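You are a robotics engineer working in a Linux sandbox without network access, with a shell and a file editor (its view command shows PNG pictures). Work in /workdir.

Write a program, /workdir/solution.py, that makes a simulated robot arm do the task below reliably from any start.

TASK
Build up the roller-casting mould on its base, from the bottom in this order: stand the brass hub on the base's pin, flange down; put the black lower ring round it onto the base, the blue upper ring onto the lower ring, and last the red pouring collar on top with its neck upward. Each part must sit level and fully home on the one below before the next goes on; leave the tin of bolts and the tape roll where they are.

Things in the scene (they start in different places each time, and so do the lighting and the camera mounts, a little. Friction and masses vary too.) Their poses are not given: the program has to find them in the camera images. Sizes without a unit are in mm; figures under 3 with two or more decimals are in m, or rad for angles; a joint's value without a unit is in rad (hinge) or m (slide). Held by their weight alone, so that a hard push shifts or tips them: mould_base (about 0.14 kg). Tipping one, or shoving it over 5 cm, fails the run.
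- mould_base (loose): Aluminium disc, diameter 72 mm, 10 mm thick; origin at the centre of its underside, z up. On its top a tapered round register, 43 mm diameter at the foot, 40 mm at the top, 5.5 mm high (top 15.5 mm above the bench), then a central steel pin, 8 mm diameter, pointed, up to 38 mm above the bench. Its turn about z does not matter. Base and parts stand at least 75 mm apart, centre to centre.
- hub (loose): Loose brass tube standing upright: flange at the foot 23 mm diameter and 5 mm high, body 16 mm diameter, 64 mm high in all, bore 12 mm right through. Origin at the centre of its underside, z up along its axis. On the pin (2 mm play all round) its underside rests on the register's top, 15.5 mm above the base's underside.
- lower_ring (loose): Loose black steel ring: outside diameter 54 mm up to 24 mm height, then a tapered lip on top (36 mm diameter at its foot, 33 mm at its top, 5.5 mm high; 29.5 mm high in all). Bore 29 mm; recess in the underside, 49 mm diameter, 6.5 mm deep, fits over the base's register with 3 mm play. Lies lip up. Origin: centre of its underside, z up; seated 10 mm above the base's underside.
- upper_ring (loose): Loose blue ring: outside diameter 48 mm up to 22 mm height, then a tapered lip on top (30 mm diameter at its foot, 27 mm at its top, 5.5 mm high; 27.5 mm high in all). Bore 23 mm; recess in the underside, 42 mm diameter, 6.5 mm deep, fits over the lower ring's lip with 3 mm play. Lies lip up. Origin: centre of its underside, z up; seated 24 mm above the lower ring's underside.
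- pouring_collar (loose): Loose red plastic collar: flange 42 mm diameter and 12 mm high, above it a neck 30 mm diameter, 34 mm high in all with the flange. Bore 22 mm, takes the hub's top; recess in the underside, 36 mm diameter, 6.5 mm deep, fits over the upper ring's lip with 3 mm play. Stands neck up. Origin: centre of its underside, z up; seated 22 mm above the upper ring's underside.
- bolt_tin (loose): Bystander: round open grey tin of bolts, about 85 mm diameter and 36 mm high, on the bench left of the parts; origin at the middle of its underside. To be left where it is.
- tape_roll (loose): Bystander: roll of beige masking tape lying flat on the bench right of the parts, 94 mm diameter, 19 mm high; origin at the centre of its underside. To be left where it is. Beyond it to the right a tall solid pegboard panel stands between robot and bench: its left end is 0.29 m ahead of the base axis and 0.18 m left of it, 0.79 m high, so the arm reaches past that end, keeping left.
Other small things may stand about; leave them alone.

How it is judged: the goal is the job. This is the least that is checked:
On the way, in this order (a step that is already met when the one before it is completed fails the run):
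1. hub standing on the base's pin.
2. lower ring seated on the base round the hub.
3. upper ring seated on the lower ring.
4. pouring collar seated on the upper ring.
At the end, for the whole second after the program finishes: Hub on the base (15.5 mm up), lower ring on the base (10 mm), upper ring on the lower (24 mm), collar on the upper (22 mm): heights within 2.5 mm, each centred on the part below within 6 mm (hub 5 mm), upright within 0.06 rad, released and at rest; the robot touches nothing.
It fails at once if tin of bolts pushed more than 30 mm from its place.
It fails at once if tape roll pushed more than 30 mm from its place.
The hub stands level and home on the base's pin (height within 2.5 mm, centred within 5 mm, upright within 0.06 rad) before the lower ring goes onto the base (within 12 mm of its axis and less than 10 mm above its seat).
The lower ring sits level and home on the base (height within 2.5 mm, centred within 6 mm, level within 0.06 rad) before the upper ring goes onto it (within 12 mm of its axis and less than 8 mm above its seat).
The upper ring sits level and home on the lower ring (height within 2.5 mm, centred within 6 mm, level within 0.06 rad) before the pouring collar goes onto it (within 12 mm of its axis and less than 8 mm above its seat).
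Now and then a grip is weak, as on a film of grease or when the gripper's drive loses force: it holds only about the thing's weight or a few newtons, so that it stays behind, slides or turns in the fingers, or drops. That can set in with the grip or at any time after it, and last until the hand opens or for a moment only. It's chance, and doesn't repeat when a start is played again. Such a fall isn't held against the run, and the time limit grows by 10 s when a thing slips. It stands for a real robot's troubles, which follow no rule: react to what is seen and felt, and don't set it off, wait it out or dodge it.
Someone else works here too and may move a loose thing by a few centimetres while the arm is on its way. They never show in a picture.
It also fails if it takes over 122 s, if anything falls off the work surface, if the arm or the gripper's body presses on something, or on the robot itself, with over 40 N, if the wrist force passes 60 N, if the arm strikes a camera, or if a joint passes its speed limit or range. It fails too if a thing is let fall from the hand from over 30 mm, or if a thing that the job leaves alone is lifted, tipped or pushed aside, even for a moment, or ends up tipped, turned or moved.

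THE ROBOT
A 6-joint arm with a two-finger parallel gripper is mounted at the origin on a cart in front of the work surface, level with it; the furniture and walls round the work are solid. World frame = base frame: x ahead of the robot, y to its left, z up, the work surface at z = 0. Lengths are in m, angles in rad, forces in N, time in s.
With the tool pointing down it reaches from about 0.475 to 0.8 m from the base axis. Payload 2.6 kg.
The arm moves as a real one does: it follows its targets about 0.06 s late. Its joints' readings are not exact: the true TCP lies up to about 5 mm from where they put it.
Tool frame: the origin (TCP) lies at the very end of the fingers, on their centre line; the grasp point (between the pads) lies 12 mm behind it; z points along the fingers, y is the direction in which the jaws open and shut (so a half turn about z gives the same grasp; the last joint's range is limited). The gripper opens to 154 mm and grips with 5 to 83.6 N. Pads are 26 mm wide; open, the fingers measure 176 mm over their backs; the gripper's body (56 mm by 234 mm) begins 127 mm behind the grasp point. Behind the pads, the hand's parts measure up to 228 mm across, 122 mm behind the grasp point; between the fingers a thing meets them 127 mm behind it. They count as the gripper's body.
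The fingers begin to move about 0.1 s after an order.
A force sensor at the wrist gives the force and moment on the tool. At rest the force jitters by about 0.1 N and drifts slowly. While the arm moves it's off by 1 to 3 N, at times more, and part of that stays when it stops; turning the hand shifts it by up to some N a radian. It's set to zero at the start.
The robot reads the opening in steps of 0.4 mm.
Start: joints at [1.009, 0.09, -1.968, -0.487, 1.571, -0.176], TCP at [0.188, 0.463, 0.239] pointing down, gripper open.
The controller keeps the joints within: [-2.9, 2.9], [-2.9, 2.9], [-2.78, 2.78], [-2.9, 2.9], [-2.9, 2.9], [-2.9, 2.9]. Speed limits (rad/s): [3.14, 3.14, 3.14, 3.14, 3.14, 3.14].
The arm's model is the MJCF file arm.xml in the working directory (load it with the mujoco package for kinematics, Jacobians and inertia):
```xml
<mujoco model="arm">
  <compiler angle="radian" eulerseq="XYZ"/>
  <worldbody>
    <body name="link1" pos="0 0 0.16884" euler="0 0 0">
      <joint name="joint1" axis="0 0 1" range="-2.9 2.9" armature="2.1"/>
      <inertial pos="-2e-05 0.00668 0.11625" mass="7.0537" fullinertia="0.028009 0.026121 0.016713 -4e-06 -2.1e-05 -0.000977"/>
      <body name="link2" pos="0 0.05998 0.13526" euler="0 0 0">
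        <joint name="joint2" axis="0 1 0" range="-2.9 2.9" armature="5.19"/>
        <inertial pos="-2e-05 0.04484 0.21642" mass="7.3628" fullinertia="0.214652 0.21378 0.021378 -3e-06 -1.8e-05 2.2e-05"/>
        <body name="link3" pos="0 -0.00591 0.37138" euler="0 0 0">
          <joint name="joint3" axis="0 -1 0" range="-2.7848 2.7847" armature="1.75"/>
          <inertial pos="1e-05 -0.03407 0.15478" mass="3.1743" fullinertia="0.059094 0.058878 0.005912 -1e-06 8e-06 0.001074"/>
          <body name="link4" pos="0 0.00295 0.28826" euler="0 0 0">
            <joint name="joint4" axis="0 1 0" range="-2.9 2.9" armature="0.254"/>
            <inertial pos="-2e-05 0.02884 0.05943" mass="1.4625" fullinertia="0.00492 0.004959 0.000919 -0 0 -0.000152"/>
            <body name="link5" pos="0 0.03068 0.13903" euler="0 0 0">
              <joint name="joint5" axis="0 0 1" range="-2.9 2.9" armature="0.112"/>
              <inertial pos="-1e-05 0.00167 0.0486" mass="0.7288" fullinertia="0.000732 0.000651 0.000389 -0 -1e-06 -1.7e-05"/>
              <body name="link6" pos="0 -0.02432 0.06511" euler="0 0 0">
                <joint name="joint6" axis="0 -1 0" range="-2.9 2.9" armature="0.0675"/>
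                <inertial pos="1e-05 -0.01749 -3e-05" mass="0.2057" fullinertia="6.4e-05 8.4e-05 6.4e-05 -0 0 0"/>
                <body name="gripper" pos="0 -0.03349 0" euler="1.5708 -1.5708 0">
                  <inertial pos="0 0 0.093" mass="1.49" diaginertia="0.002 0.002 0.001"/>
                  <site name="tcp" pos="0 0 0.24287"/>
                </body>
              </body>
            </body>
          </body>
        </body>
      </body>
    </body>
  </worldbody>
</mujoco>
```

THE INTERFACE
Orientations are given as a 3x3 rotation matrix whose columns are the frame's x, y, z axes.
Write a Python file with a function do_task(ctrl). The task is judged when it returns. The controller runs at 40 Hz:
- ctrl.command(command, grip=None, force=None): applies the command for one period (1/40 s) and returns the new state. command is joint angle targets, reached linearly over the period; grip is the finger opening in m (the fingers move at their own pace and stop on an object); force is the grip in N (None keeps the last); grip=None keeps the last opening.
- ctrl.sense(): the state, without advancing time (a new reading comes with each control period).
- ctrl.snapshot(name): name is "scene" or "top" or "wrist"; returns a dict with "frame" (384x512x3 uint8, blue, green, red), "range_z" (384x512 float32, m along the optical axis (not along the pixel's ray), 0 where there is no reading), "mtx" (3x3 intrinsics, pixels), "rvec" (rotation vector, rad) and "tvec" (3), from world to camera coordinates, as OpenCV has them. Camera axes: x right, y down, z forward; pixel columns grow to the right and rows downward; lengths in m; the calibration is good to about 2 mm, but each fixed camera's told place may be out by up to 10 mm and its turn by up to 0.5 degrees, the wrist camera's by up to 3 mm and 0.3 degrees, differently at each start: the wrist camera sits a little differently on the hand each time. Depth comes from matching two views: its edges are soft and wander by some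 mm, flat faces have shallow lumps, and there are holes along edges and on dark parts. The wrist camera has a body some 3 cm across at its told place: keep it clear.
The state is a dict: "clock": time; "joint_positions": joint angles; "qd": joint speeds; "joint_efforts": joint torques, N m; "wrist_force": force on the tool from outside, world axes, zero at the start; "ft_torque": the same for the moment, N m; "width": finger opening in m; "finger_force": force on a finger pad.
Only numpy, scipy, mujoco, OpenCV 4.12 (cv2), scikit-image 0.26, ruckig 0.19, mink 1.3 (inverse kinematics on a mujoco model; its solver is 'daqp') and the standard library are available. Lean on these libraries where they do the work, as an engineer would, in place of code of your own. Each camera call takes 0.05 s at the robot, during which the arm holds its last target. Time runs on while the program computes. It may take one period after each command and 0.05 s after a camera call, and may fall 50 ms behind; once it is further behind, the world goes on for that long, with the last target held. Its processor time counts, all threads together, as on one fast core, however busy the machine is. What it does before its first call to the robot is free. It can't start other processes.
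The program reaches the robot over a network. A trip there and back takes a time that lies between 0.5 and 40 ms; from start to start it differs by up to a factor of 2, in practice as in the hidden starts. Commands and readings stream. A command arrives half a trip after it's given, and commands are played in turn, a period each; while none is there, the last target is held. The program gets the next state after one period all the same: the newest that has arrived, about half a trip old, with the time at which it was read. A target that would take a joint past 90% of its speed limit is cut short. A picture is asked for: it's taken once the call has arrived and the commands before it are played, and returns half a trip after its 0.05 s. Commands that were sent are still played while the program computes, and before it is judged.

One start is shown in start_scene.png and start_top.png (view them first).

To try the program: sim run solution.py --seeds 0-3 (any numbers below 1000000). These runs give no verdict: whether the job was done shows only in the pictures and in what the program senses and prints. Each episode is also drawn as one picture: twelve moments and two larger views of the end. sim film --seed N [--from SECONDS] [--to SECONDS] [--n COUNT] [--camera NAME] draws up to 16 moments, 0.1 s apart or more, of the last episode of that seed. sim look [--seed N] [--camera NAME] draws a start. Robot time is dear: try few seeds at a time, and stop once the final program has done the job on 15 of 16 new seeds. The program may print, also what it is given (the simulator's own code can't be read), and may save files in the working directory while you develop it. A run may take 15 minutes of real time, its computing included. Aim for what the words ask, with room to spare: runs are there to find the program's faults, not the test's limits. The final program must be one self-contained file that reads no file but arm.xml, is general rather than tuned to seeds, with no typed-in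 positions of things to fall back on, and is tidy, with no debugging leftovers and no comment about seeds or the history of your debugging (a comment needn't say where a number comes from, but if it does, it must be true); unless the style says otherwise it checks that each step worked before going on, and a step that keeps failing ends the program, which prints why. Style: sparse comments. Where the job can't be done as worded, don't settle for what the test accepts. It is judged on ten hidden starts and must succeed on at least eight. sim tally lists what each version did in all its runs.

View /workdir/start_scene.png

View /workdir/start_top.png

```bash
cd /workdir; ls -la; cat arm.xml | head -5; sim --help; nproc; python -V
```

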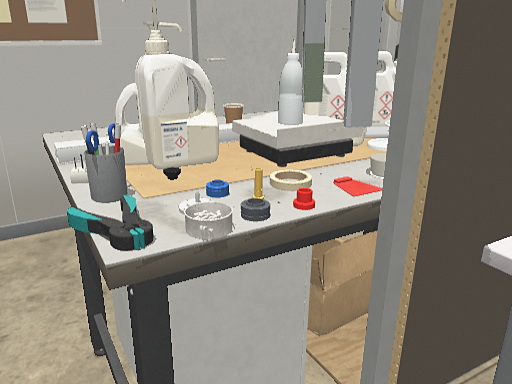

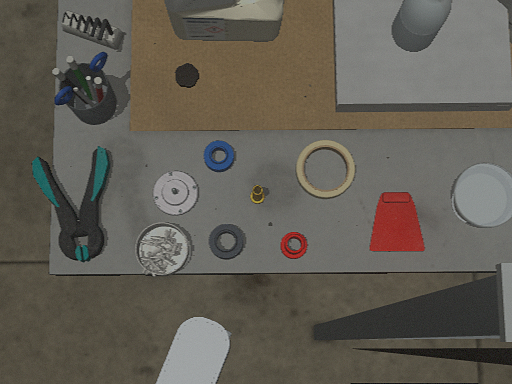

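```text
total 604
drwxr-xr-x  3 agent agent   4096 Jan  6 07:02 .
drwxr-xr-x 23 root  root    4096 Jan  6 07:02 ..
-rw-r--r--  1 agent agent   2093 Jan  1  1970 arm.xml
drwxr-xr-x  2 agent agent   4096 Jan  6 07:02 pics
-rw-r--r--  1 agent agent 279231 Jan  1  1970 start_scene.png
-rw-r--r--  1 agent agent 318264 Jan  1  1970 start_top.png
<mujoco model="arm">
  <compiler angle="radian" eulerseq="XYZ"/>
  <worldbody>
    <body name="link1" pos="0 0 0.16884" euler="0 0 0">
      <joint name="joint1" axis="0 0 1" range="-2.9 2.9" armature="2.1"/>
usage: sim [-h] {run,look,film,tally} ...

positional arguments:
  {run,look,film,tally}

options:
  -h, --help            show this help message and exit
4
Python 3.13.15
```

```bash
cd /workdir; for c in run look film tally; do sim $c --help; done; ls pics; sim tally
```

```bash
cd /workdir; sim look --seed 1 --camera top; sim look --seed 1 --camera wrist; sim look --seed 2 --camera top; sim look --seed 2; ls pics
```

```text
usage: sim run [-h] [--seeds SEEDS] [--film] program

positional arguments:
  program

options:
  -h, --help     show this help message and exit
  --seeds SEEDS
  --film
usage: sim look [-h] [--seed SEED] [--camera CAMERA]

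options:
  -h, --help       show this help message and exit
  --seed SEED
  --camera CAMERA
usage: sim film [-h] [--seed SEED] [--from START] [--to STOP] [--n N]
                [--camera CAMERA]

options:
  -h, --help       show this help message and exit
  --seed SEED
  --from START
  --to STOP
  --n N
  --camera CAMERA
usage: sim tally [-h] [program]

positional arguments:
  program

options:
  -h, --help  show this help message and exit
no runs yet
```

```text
picture: /workdir/pics/look_1.png
picture: /workdir/pics/look_2.png
picture: /workdir/pics/look_3.png
picture: /workdir/pics/look_4.png
look_1.png
look_2.png
look_3.png
look_4.png
```

View /workdir/pics/look_1.png

View /workdir/pics/look_2.png

View /workdir/pics/look_3.png

View /workdir/pics/look_4.png

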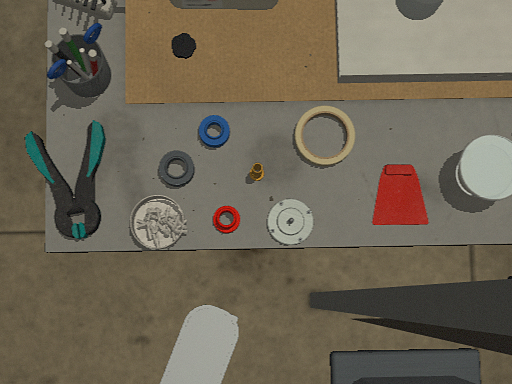

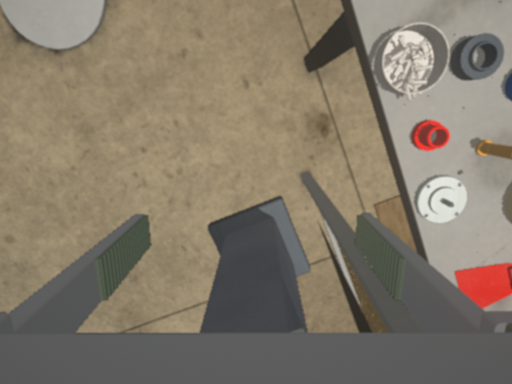

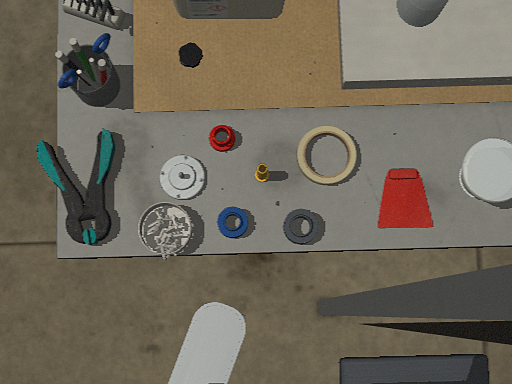

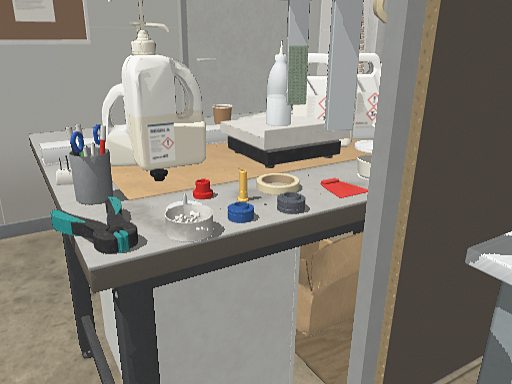

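```bash
cd /workdir; mkdir -p dev; cat > dev/probe0.py <<'E'
import numpy as np, pickle, time
def do_task(ctrl):
    s=ctrl.sense(); print(s)
    d={n:ctrl.snapshot(n) for n in ("top","scene","wrist")}
    d['s']=ctrl.sense()
    for n in ("top","scene","wrist"): print(n,{k:v for k,v in d[n].items() if k not in('frame','range_z')})
    pickle.dump(d,open(f'/workdir/dev/p0_{int(time.time()*1000)}.pkl','wb'))
E
sim run dev/probe0.py --seeds 0-1; ls dev pics
```

```text
seed 0: ran (1.55 s)
  peaks (forces smoothed over 0.04 s; joint_speed as a share of its limit): {'wrist_N': 0.31, 'joint_speed': 0.0}
  printed:
    {'clock': 0.0, 'joint_positions': array([ 1.00874072,  0.09424387, -1.96784095, -0.48051242,  1.57085006,
           -0.17635064]), 'qd': array([-0.00066603,  0.00171266,  0.0124907 , -0.0022681 , -0.0017269 ,
            0.00018943]), 'joint_efforts': array([ 1.68571570e-02, -2.27004167e+01,  2.77774209e+01, -5.39330364e+00,
            6.18292965e-03,  8.37154785e-03]), 'wrist_force': array([0., 0., 0.]), 'ft_torque': array([-3.24566077e-05, -4.56674840e-04,  2.76247360e-04]), 'finger_force': 0.0, 'width': 0.154452}
    top {'mtx': array([[858.69631364,   0.        , 245.93685243],
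           [  0.        , 858.69631364, 185.50760288],
           [  0.        ,   0.        ,   1.        ]]), 'rvec': array([ 2.14351273, -2.143693  ,  0.1643768 ]), 'tvec': array([0.41026203, 0.50423297, 1.27684348])}
    scene {'mtx': array([[427.95812768,   0.        , 245.51306316],
           [  0.        , 427.95812768, 187.90665123],
           [  0.        ,   0.        ,   1.        ]]), 'rvec': array([ 1.04474809, -1.90968624,  1.32609203]), 'tvec': array([0.56517559, 0.08442533, 0.64294378])}
    wrist {'mtx': array([[314.43297836,   0.        , 258.12071304],
           [  0.        , 314.43297836, 191.29019453],
           [  0.        ,   0.        ,   1.        ]]), 'rvec': array([-2.83108696,  0.55280764,  0.07537607]), 'tvec': array([-0.0016159 ,  0.44711885,  0.59158871])}
seed 1: ran (1.53 s)
  peaks (forces smoothed over 0.04 s; joint_speed as a share of its limit): {'wrist_N': 0.31, 'joint_speed': 0.0}
  printed:
    {'clock': 0.0, 'joint_positions': array([ 1.00876254,  0.09426386, -1.96787137, -0.48053413,  1.57085622,
           -0.17629294]), 'qd': array([-0.00166832,  0.0024192 ,  0.01270447, -0.00172519,  0.00106216,
            0.00145409]), 'joint_efforts': array([ 2.13334429e-02, -2.27274847e+01,  2.77876374e+01, -5.39023815e+00,
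            2.89930865e-02,  1.93372241e-02]), 'wrist_force': array([0., 0., 0.]), 'ft_torque': array([0.00529312, 0.00352854, 0.00199451]), 'finger_force': 0.0, 'width': 0.154452}
    top {'mtx': array([[858.69631364,   0.        , 245.93685243],
           [  0.        , 858.69631364, 185.50760288],
           [  0.        ,   0.        ,   1.        ]]), 'rvec': array([ 2.13654027, -2.17735649,  0.14023646]), 'tvec': array([0.40697011, 0.45953196, 1.28259055])}
    scene {'mtx': array([[427.95812768,   0.        , 245.51306316],
           [  0.        , 427.95812768, 187.90665123],
           [  0.        ,   0.        ,   1.        ]]), 'rvec': array([ 1.09617729, -1.87867686,  1.31964421]), 'tvec': array([0.60733436, 0.10335592, 0.61927719])}
    wrist {'mtx': array([[314.43297836,   0.        , 258.12071304],
           [  0.        , 314.43297836, 191.29019453],
           [  0.        ,   0.        ,   1.        ]]), 'rvec': array([-2.83105208,  0.55277573,  0.0753998 ]), 'tvec': array([-0.00160587,  0.4470906 ,  0.59158823])}
2 run
dev:
p0_1799219017244.pkl
p0_1799219018997.pkl
probe0.py

pics:
look_1.png
look_2.png
look_3.png
look_4.png
```

```bash
cd /workdir; cat > dev/v0.py <<'E'
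import pickle,glob,numpy as np,cv2,mujoco
np.set_printoptions(precision=4,suppress=True)
import matplotlib
E
python -c "import matplotlib; print(matplotlib.__version__)"
cat > dev/v0.py <<'E'
import pickle,glob,numpy as np,cv2,mujoco
np.set_printoptions(precision=4,suppress=True)
m=mujoco.MjModel.from_xml_path('arm.xml');D=mujoco.MjData(m)
def cloud(s):
    K=s['mtx'];z=s['range_z'];v,u=np.mgrid[:384,:512]
    p=np.dstack([(u-K[0,2])/K[0,0]*z,(v-K[1,2])/K[1,1]*z,z]);R=cv2.Rodrigues(s['rvec'])[0]
    return (p-s['tvec'])@R
for i,f in enumerate(sorted(glob.glob('dev/p0*.pkl'))):
    d=pickle.load(open(f,'rb'))
    D.qpos[:]=d['s']['joint_positions'];mujoco.mj_kinematics(m,D)
    Rt=D.site_xmat[0].reshape(3,3);pt=D.site_xpos[0];print('tcp',pt,Rt, D.xpos)
    ims=[]
    for n in('top','scene','wrist'):
        s=d[n];R=cv2.Rodrigues(s['rvec'])[0];c=-R.T@s['tvec'];print(n,c,R[2])
        if n=='wrist':print(Rt.T@(c-pt),Rt.T@R.T, s['range_z'][s['range_z']>0].min())
        P=cloud(s);h=np.clip((P[...,2]+.02)/.1,0,1);im=cv2.applyColorMap((h*255).astype('u1'),cv2.COLORMAP_TURBO);im[s['range_z']==0]=0
        ims.append(np.vstack([s['frame'],im]))
    cv2.imwrite(f'dev/v{i}.png',np.hstack(ims))
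    # height map
    H=np.full((600,700),-.1)
    for n in('top','scene'):
        P=cloud(d[n])[d[n]['range_z']>0];r=((1.1-P[:,0])*500).astype(int);c=((1.0-P[:,1])*500).astype(int);k=(r>=0)&(r<600)&(c>=0)&(c<700)
        np.maximum.at(H,(r[k],c[k]),P[k,2])
    im=cv2.applyColorMap((np.clip((H+.1)/.6,0,1)*255).astype('u1'),cv2.COLORMAP_TURBO)
    for x in np.arange(0,1.11,.1): cv2.line(im,(0,int((1.1-x)*500)),(700,int((1.1-x)*500)),(255,255,255),1);cv2.putText(im,f'{x:.1f}',(0,int((1.1-x)*500)-2),0,.4,(255,255,255))
    for y in np.arange(-.4,1.01,.1): cv2.line(im,(int((1-y)*500),0),(int((1-y)*500),600),(255,255,255),1);cv2.putText(im,f'{y:.1f}',(int((1-y)*500)+2,595),0,.4,(255,255,255))
    cv2.imwrite(f'dev/h{i}.png',cv2.resize(im,None,fx=1.6,fy=1.6,interpolation=0))
E
python dev/v0.py
```

View /workdir/dev/v0.png

View /workdir/dev/h0.png

```text
tcp [0.1871 0.4615 0.2352] [[ 0.3763  0.9265 -0.0055]
 [ 0.9265 -0.3763 -0.0088]
 [-0.0102 -0.0018 -0.9999]] [[ 0.      0.      0.    ]
 [ 0.      0.      0.1688]
 [-0.0508  0.032   0.3041]
 [-0.0271  0.0584  0.6738]
 [ 0.1059  0.2751  0.538 ]
 [ 0.154   0.4091  0.5365]
 [ 0.1886  0.4639  0.5115]
 [ 0.1884  0.4636  0.478 ]]
top [0.301  0.4034 1.3298] [ 0.1267 -0.004  -0.9919]
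scene [-0.184   0.7959  0.3093] [ 0.8237 -0.4573 -0.3353]
wrist [0.2224 0.5408 0.456 ] [-0.099  -0.2387 -0.966 ]
[ 0.0845  0.0025 -0.2217] [[-0.0001 -0.9686 -0.2485]
 [ 1.     -0.0001 -0.0002]
 [ 0.0001 -0.2485  0.9686]] 0.06884563
tcp [0.1871 0.4615 0.2352] [[ 0.3763  0.9265 -0.0055]
 [ 0.9264 -0.3763 -0.0087]
 [-0.0102 -0.0018 -0.9999]] [[ 0.      0.      0.    ]
 [ 0.      0.      0.1688]
 [-0.0508  0.032   0.3041]
 [-0.0271  0.0584  0.6738]
 [ 0.1059  0.2751  0.538 ]
 [ 0.154   0.409   0.5365]
 [ 0.1886  0.4639  0.5115]
 [ 0.1884  0.4636  0.4781]]
top [0.3062 0.4126 1.3375] [ 0.1507 -0.0018 -0.9886]
scene [-0.2019  0.7764  0.3105] [ 0.8086 -0.4841 -0.3343]
wrist [0.2224 0.5408 0.456 ] [-0.0989 -0.2386 -0.9661]
[ 0.0845  0.0025 -0.2217] [[-0.0001 -0.9686 -0.2485]
 [ 1.     -0.0001 -0.0001]
 [ 0.0001 -0.2485  0.9686]] 0.06965287
Traceback (most recent call last):
  File "<string>", line 1, in <module>
    import matplotlib; print(matplotlib.__version__)
    ^^^^^^^^^^^^^^^^^
ModuleNotFoundError: No module named 'matplotlib'
```

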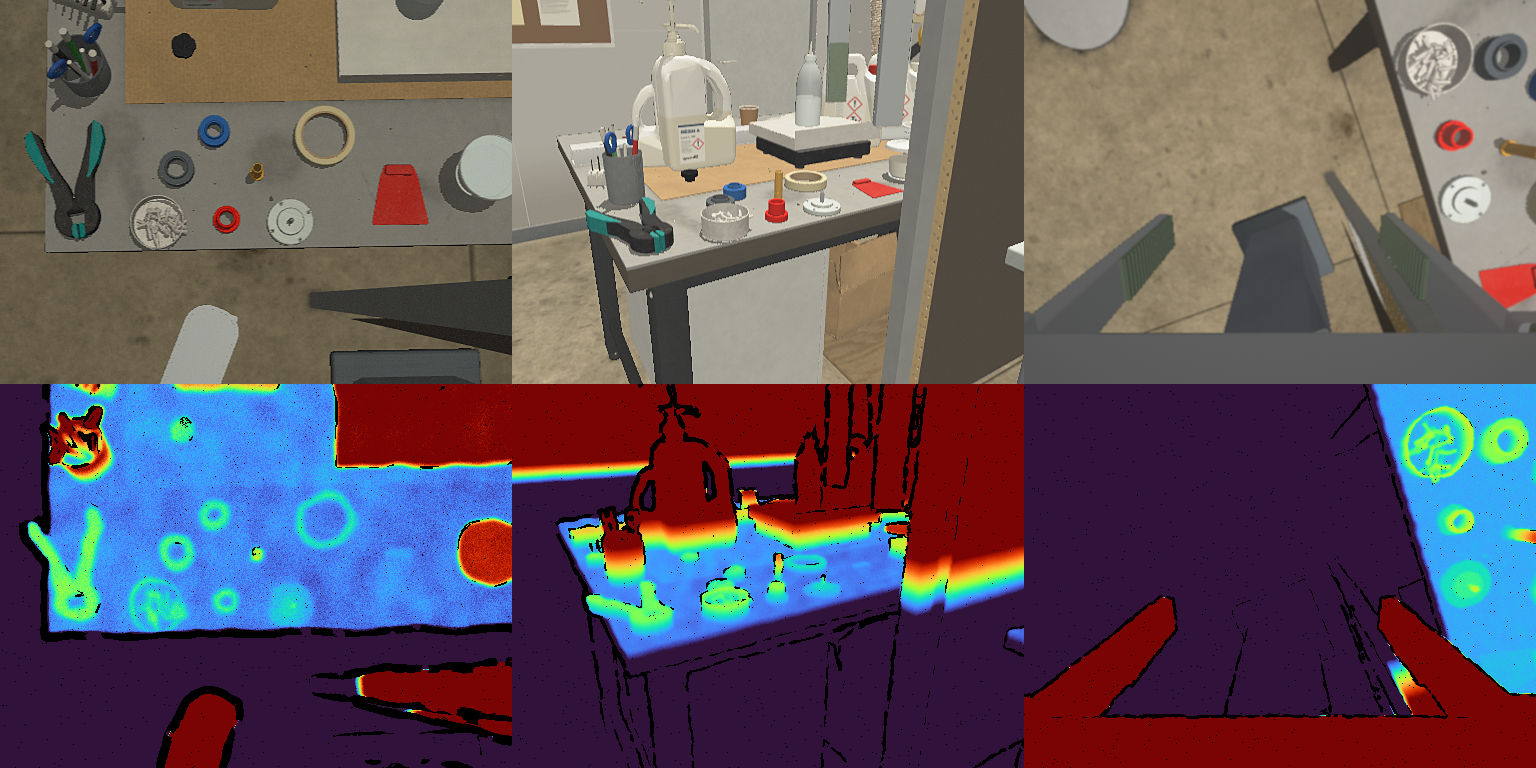

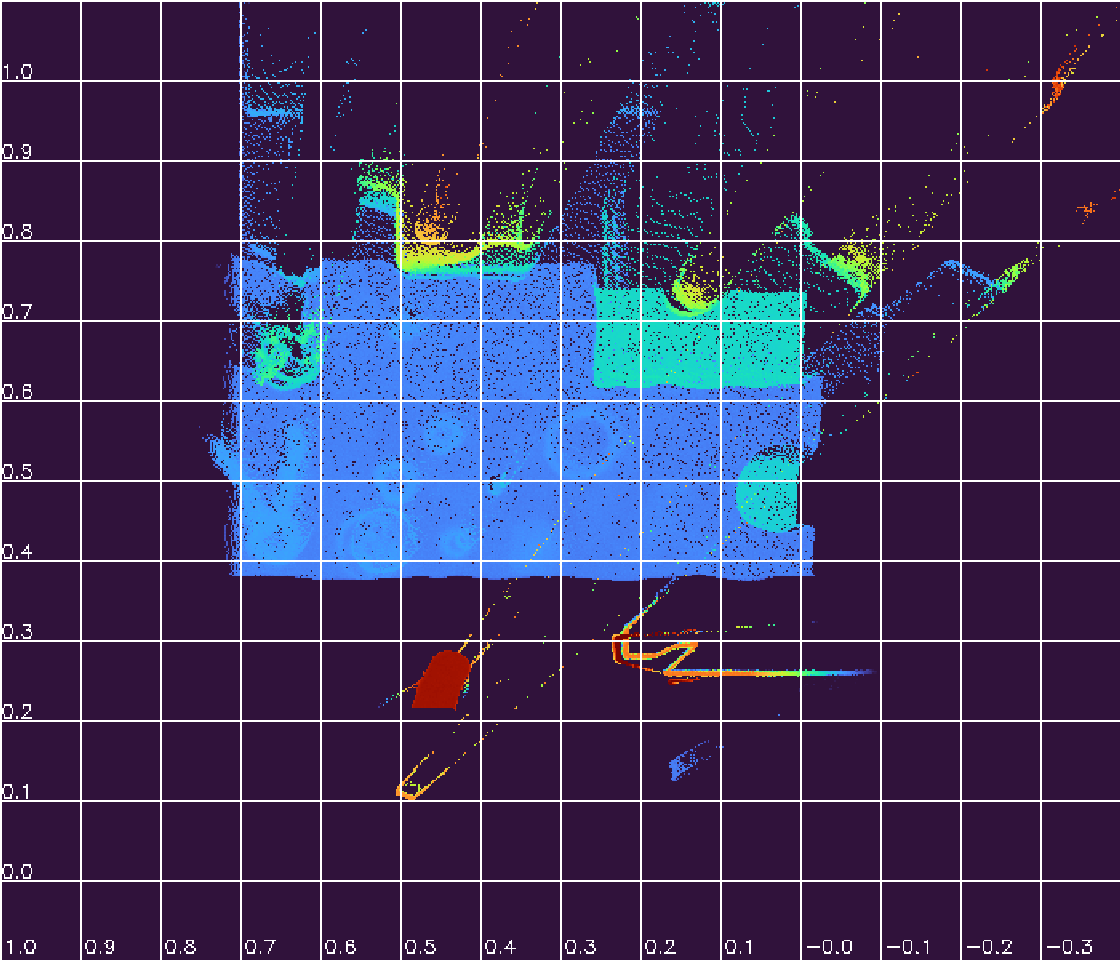

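```bash
cd /workdir; cat > dev/v1.py <<'E'
import pickle,glob,numpy as np,cv2,mujoco
np.set_printoptions(precision=4,suppress=True,linewidth=150)
def cloud(s):
    K=s['mtx'];z=s['range_z'];v,u=np.mgrid[:384,:512]
    p=np.dstack([(u-K[0,2])/K[0,0]*z,(v-K[1,2])/K[1,1]*z,z]);R=cv2.Rodrigues(s['rvec'])[0]
    return (p-s['tvec'])@R
fs=sorted(glob.glob('dev/p0*.pkl'))
ims=[]
for f in fs:
  d=pickle.load(open(f,'rb'))
  row=[]
  for lo,hi in((-.8,0),(0,.4),(.4,1.2)):
    im=np.zeros((500,500,3),'u1')
    for x in np.arange(0,.5,.05): cv2.line(im,(0,int((.5-x)*1000)),(500,int((.5-x)*1000)),(70,70,70),1);cv2.putText(im,f'{x:.2f}',(0,int((.5-x)*1000)-2),0,.35,(255,255,255))
    for y in np.arange(-.1,.4,.05): cv2.line(im,(int((.4-y)*1000),0),(int((.4-y)*1000),500),(70,70,70),1);cv2.putText(im,f'{y:.2f}',(int((.4-y)*1000)+2,495),0,.35,(255,255,255))
    for n,col in(('top',(0,0,255)),('scene',(0,255,0)),('wrist',(255,200,0))):
        P=cloud(d[n])[d[n]['range_z']>0];r=((.5-P[:,0])*1000).astype(int);c=((.4-P[:,1])*1000).astype(int);k=(r>=0)&(r<500)&(c>=0)&(c<500)&(P[:,2]>lo)&(P[:,2]<hi)
        im[r[k],c[k]]=col
    row.append(im)
  ims.append(np.hstack(row))
  P=cloud(d['top']);print(P[260:340:6,505])
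cv2.imwrite('dev/a.png',np.vstack(ims))
d=pickle.load(open(fs[1],'rb'))
cv2.imwrite('dev/b.png',cv2.resize(np.hstack([d['top']['frame'],d['scene']['frame']]),None,fx=1.8,fy=1.8))
E
python dev/v1.py
```

View /workdir/dev/a.png

View /workdir/dev/b.png

```bash
cd /workdir; ls pics; sim film --seed 0 --n 1
```

```text
[[ 0.378  -0.2668 -0.8804]
 [ 0.3629 -0.2691 -0.8909]
 [ 0.347  -0.2596 -0.8623]
 [ 0.301   0.4034  1.3298]
 [ 0.3052  0.2271  0.7453]
 [ 0.3011  0.228   0.7476]
 [ 0.2972  0.2288  0.7495]
 [ 0.2931  0.2283  0.7469]
 [ 0.2891  0.2281  0.7457]
 [ 0.2851  0.2283  0.7456]
 [ 0.2811  0.2285  0.7456]
 [ 0.277   0.2279  0.7426]
 [ 0.301   0.4034  1.3298]
 [ 0.251   0.1293  0.4105]]
[[ 0.3927  0.0074  0.001 ]
 [ 0.3062  0.4126  1.3375]
 [ 0.4167 -0.2445 -0.8346]
 [ 0.4034 -0.2558 -0.8743]
 [ 0.388  -0.2544 -0.8718]
 [ 0.3726 -0.2523 -0.867 ]
 [ 0.3062  0.4126  1.3375]
 [ 0.3169  0.216   0.6842]
 [ 0.3122  0.2218  0.7027]
 [ 0.3079  0.2209  0.6992]
 [ 0.3035  0.2206  0.6975]
 [ 0.2992  0.2215  0.6999]
 [ 0.2948  0.2217  0.6999]
 [ 0.2905  0.2219  0.6999]]
```

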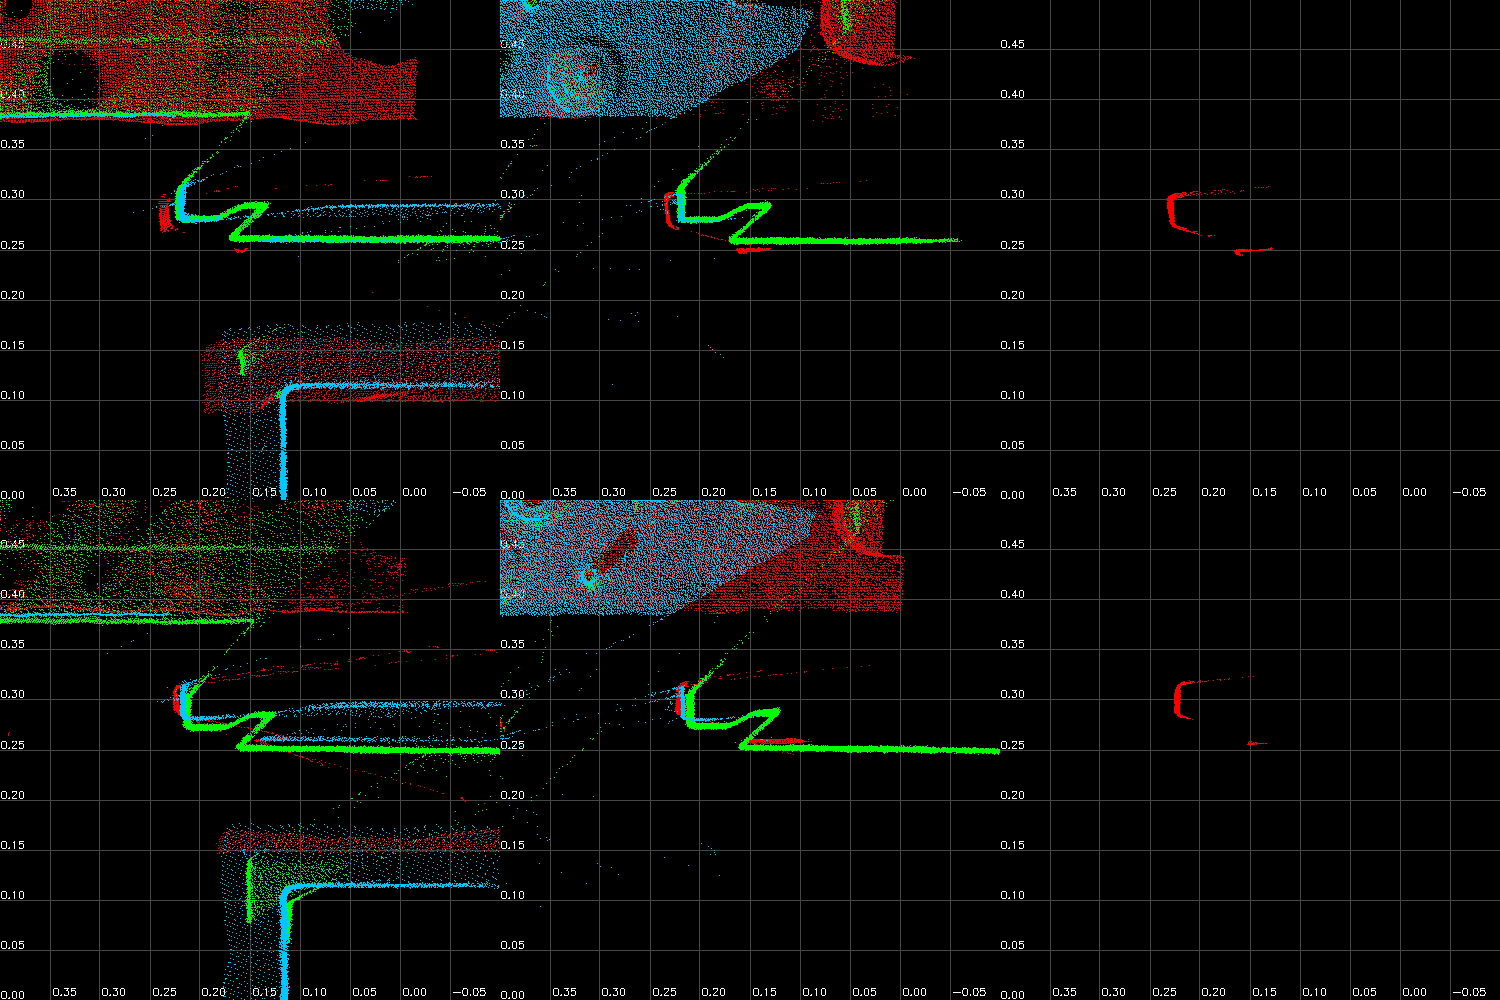

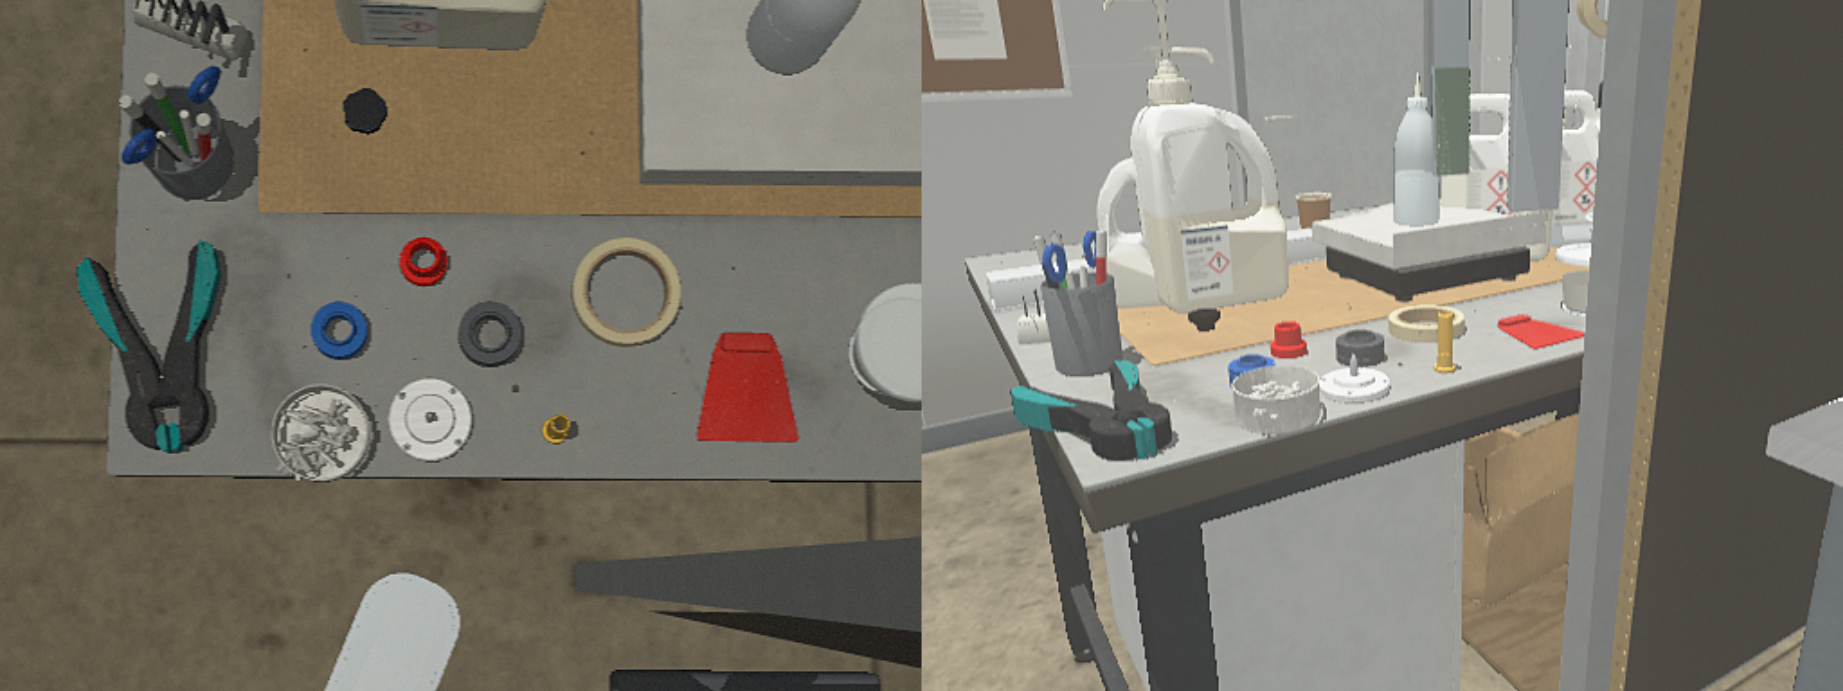

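```text
look_1.png
look_2.png
look_3.png
look_4.png
picture: /workdir/pics/part_0_0.png
```

View /workdir/pics/part_0_0.png

```bash
cd /workdir; sim look --seed 3 --camera xx; for s in 3 4 5 6 7 8 9 10 11; do sim look --seed $s --camera top; done; python - <<'E'
import cv2,glob,numpy as np
fs=sorted(glob.glob('pics/look_*.png'),key=lambda f:int(f[10:-4]))[-9:]
I=[cv2.imread(f) for f in fs]
cv2.imwrite('dev/a.png',np.vstack([np.hstack(I[i:i+3]) for i in(0,3,6)]))
E
```

View /workdir/dev/a.png

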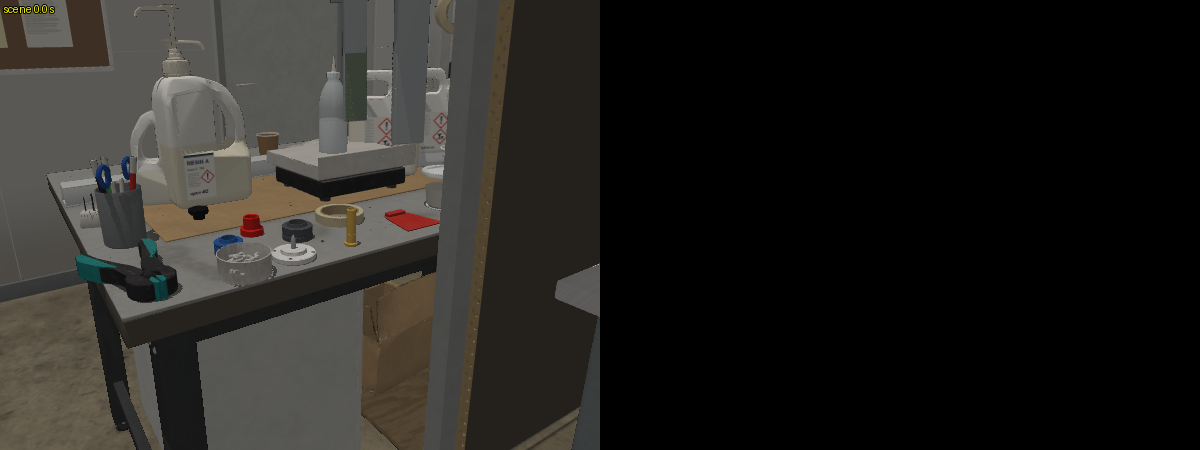

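```text
picture: /workdir/pics/look_6.png
picture: /workdir/pics/look_7.png
picture: /workdir/pics/look_8.png
picture: /workdir/pics/look_9.png
picture: /workdir/pics/look_10.png
picture: /workdir/pics/look_11.png
picture: /workdir/pics/look_12.png
picture: /workdir/pics/look_13.png
picture: /workdir/pics/look_14.png
refused: cameras: scene, top, wrist
```

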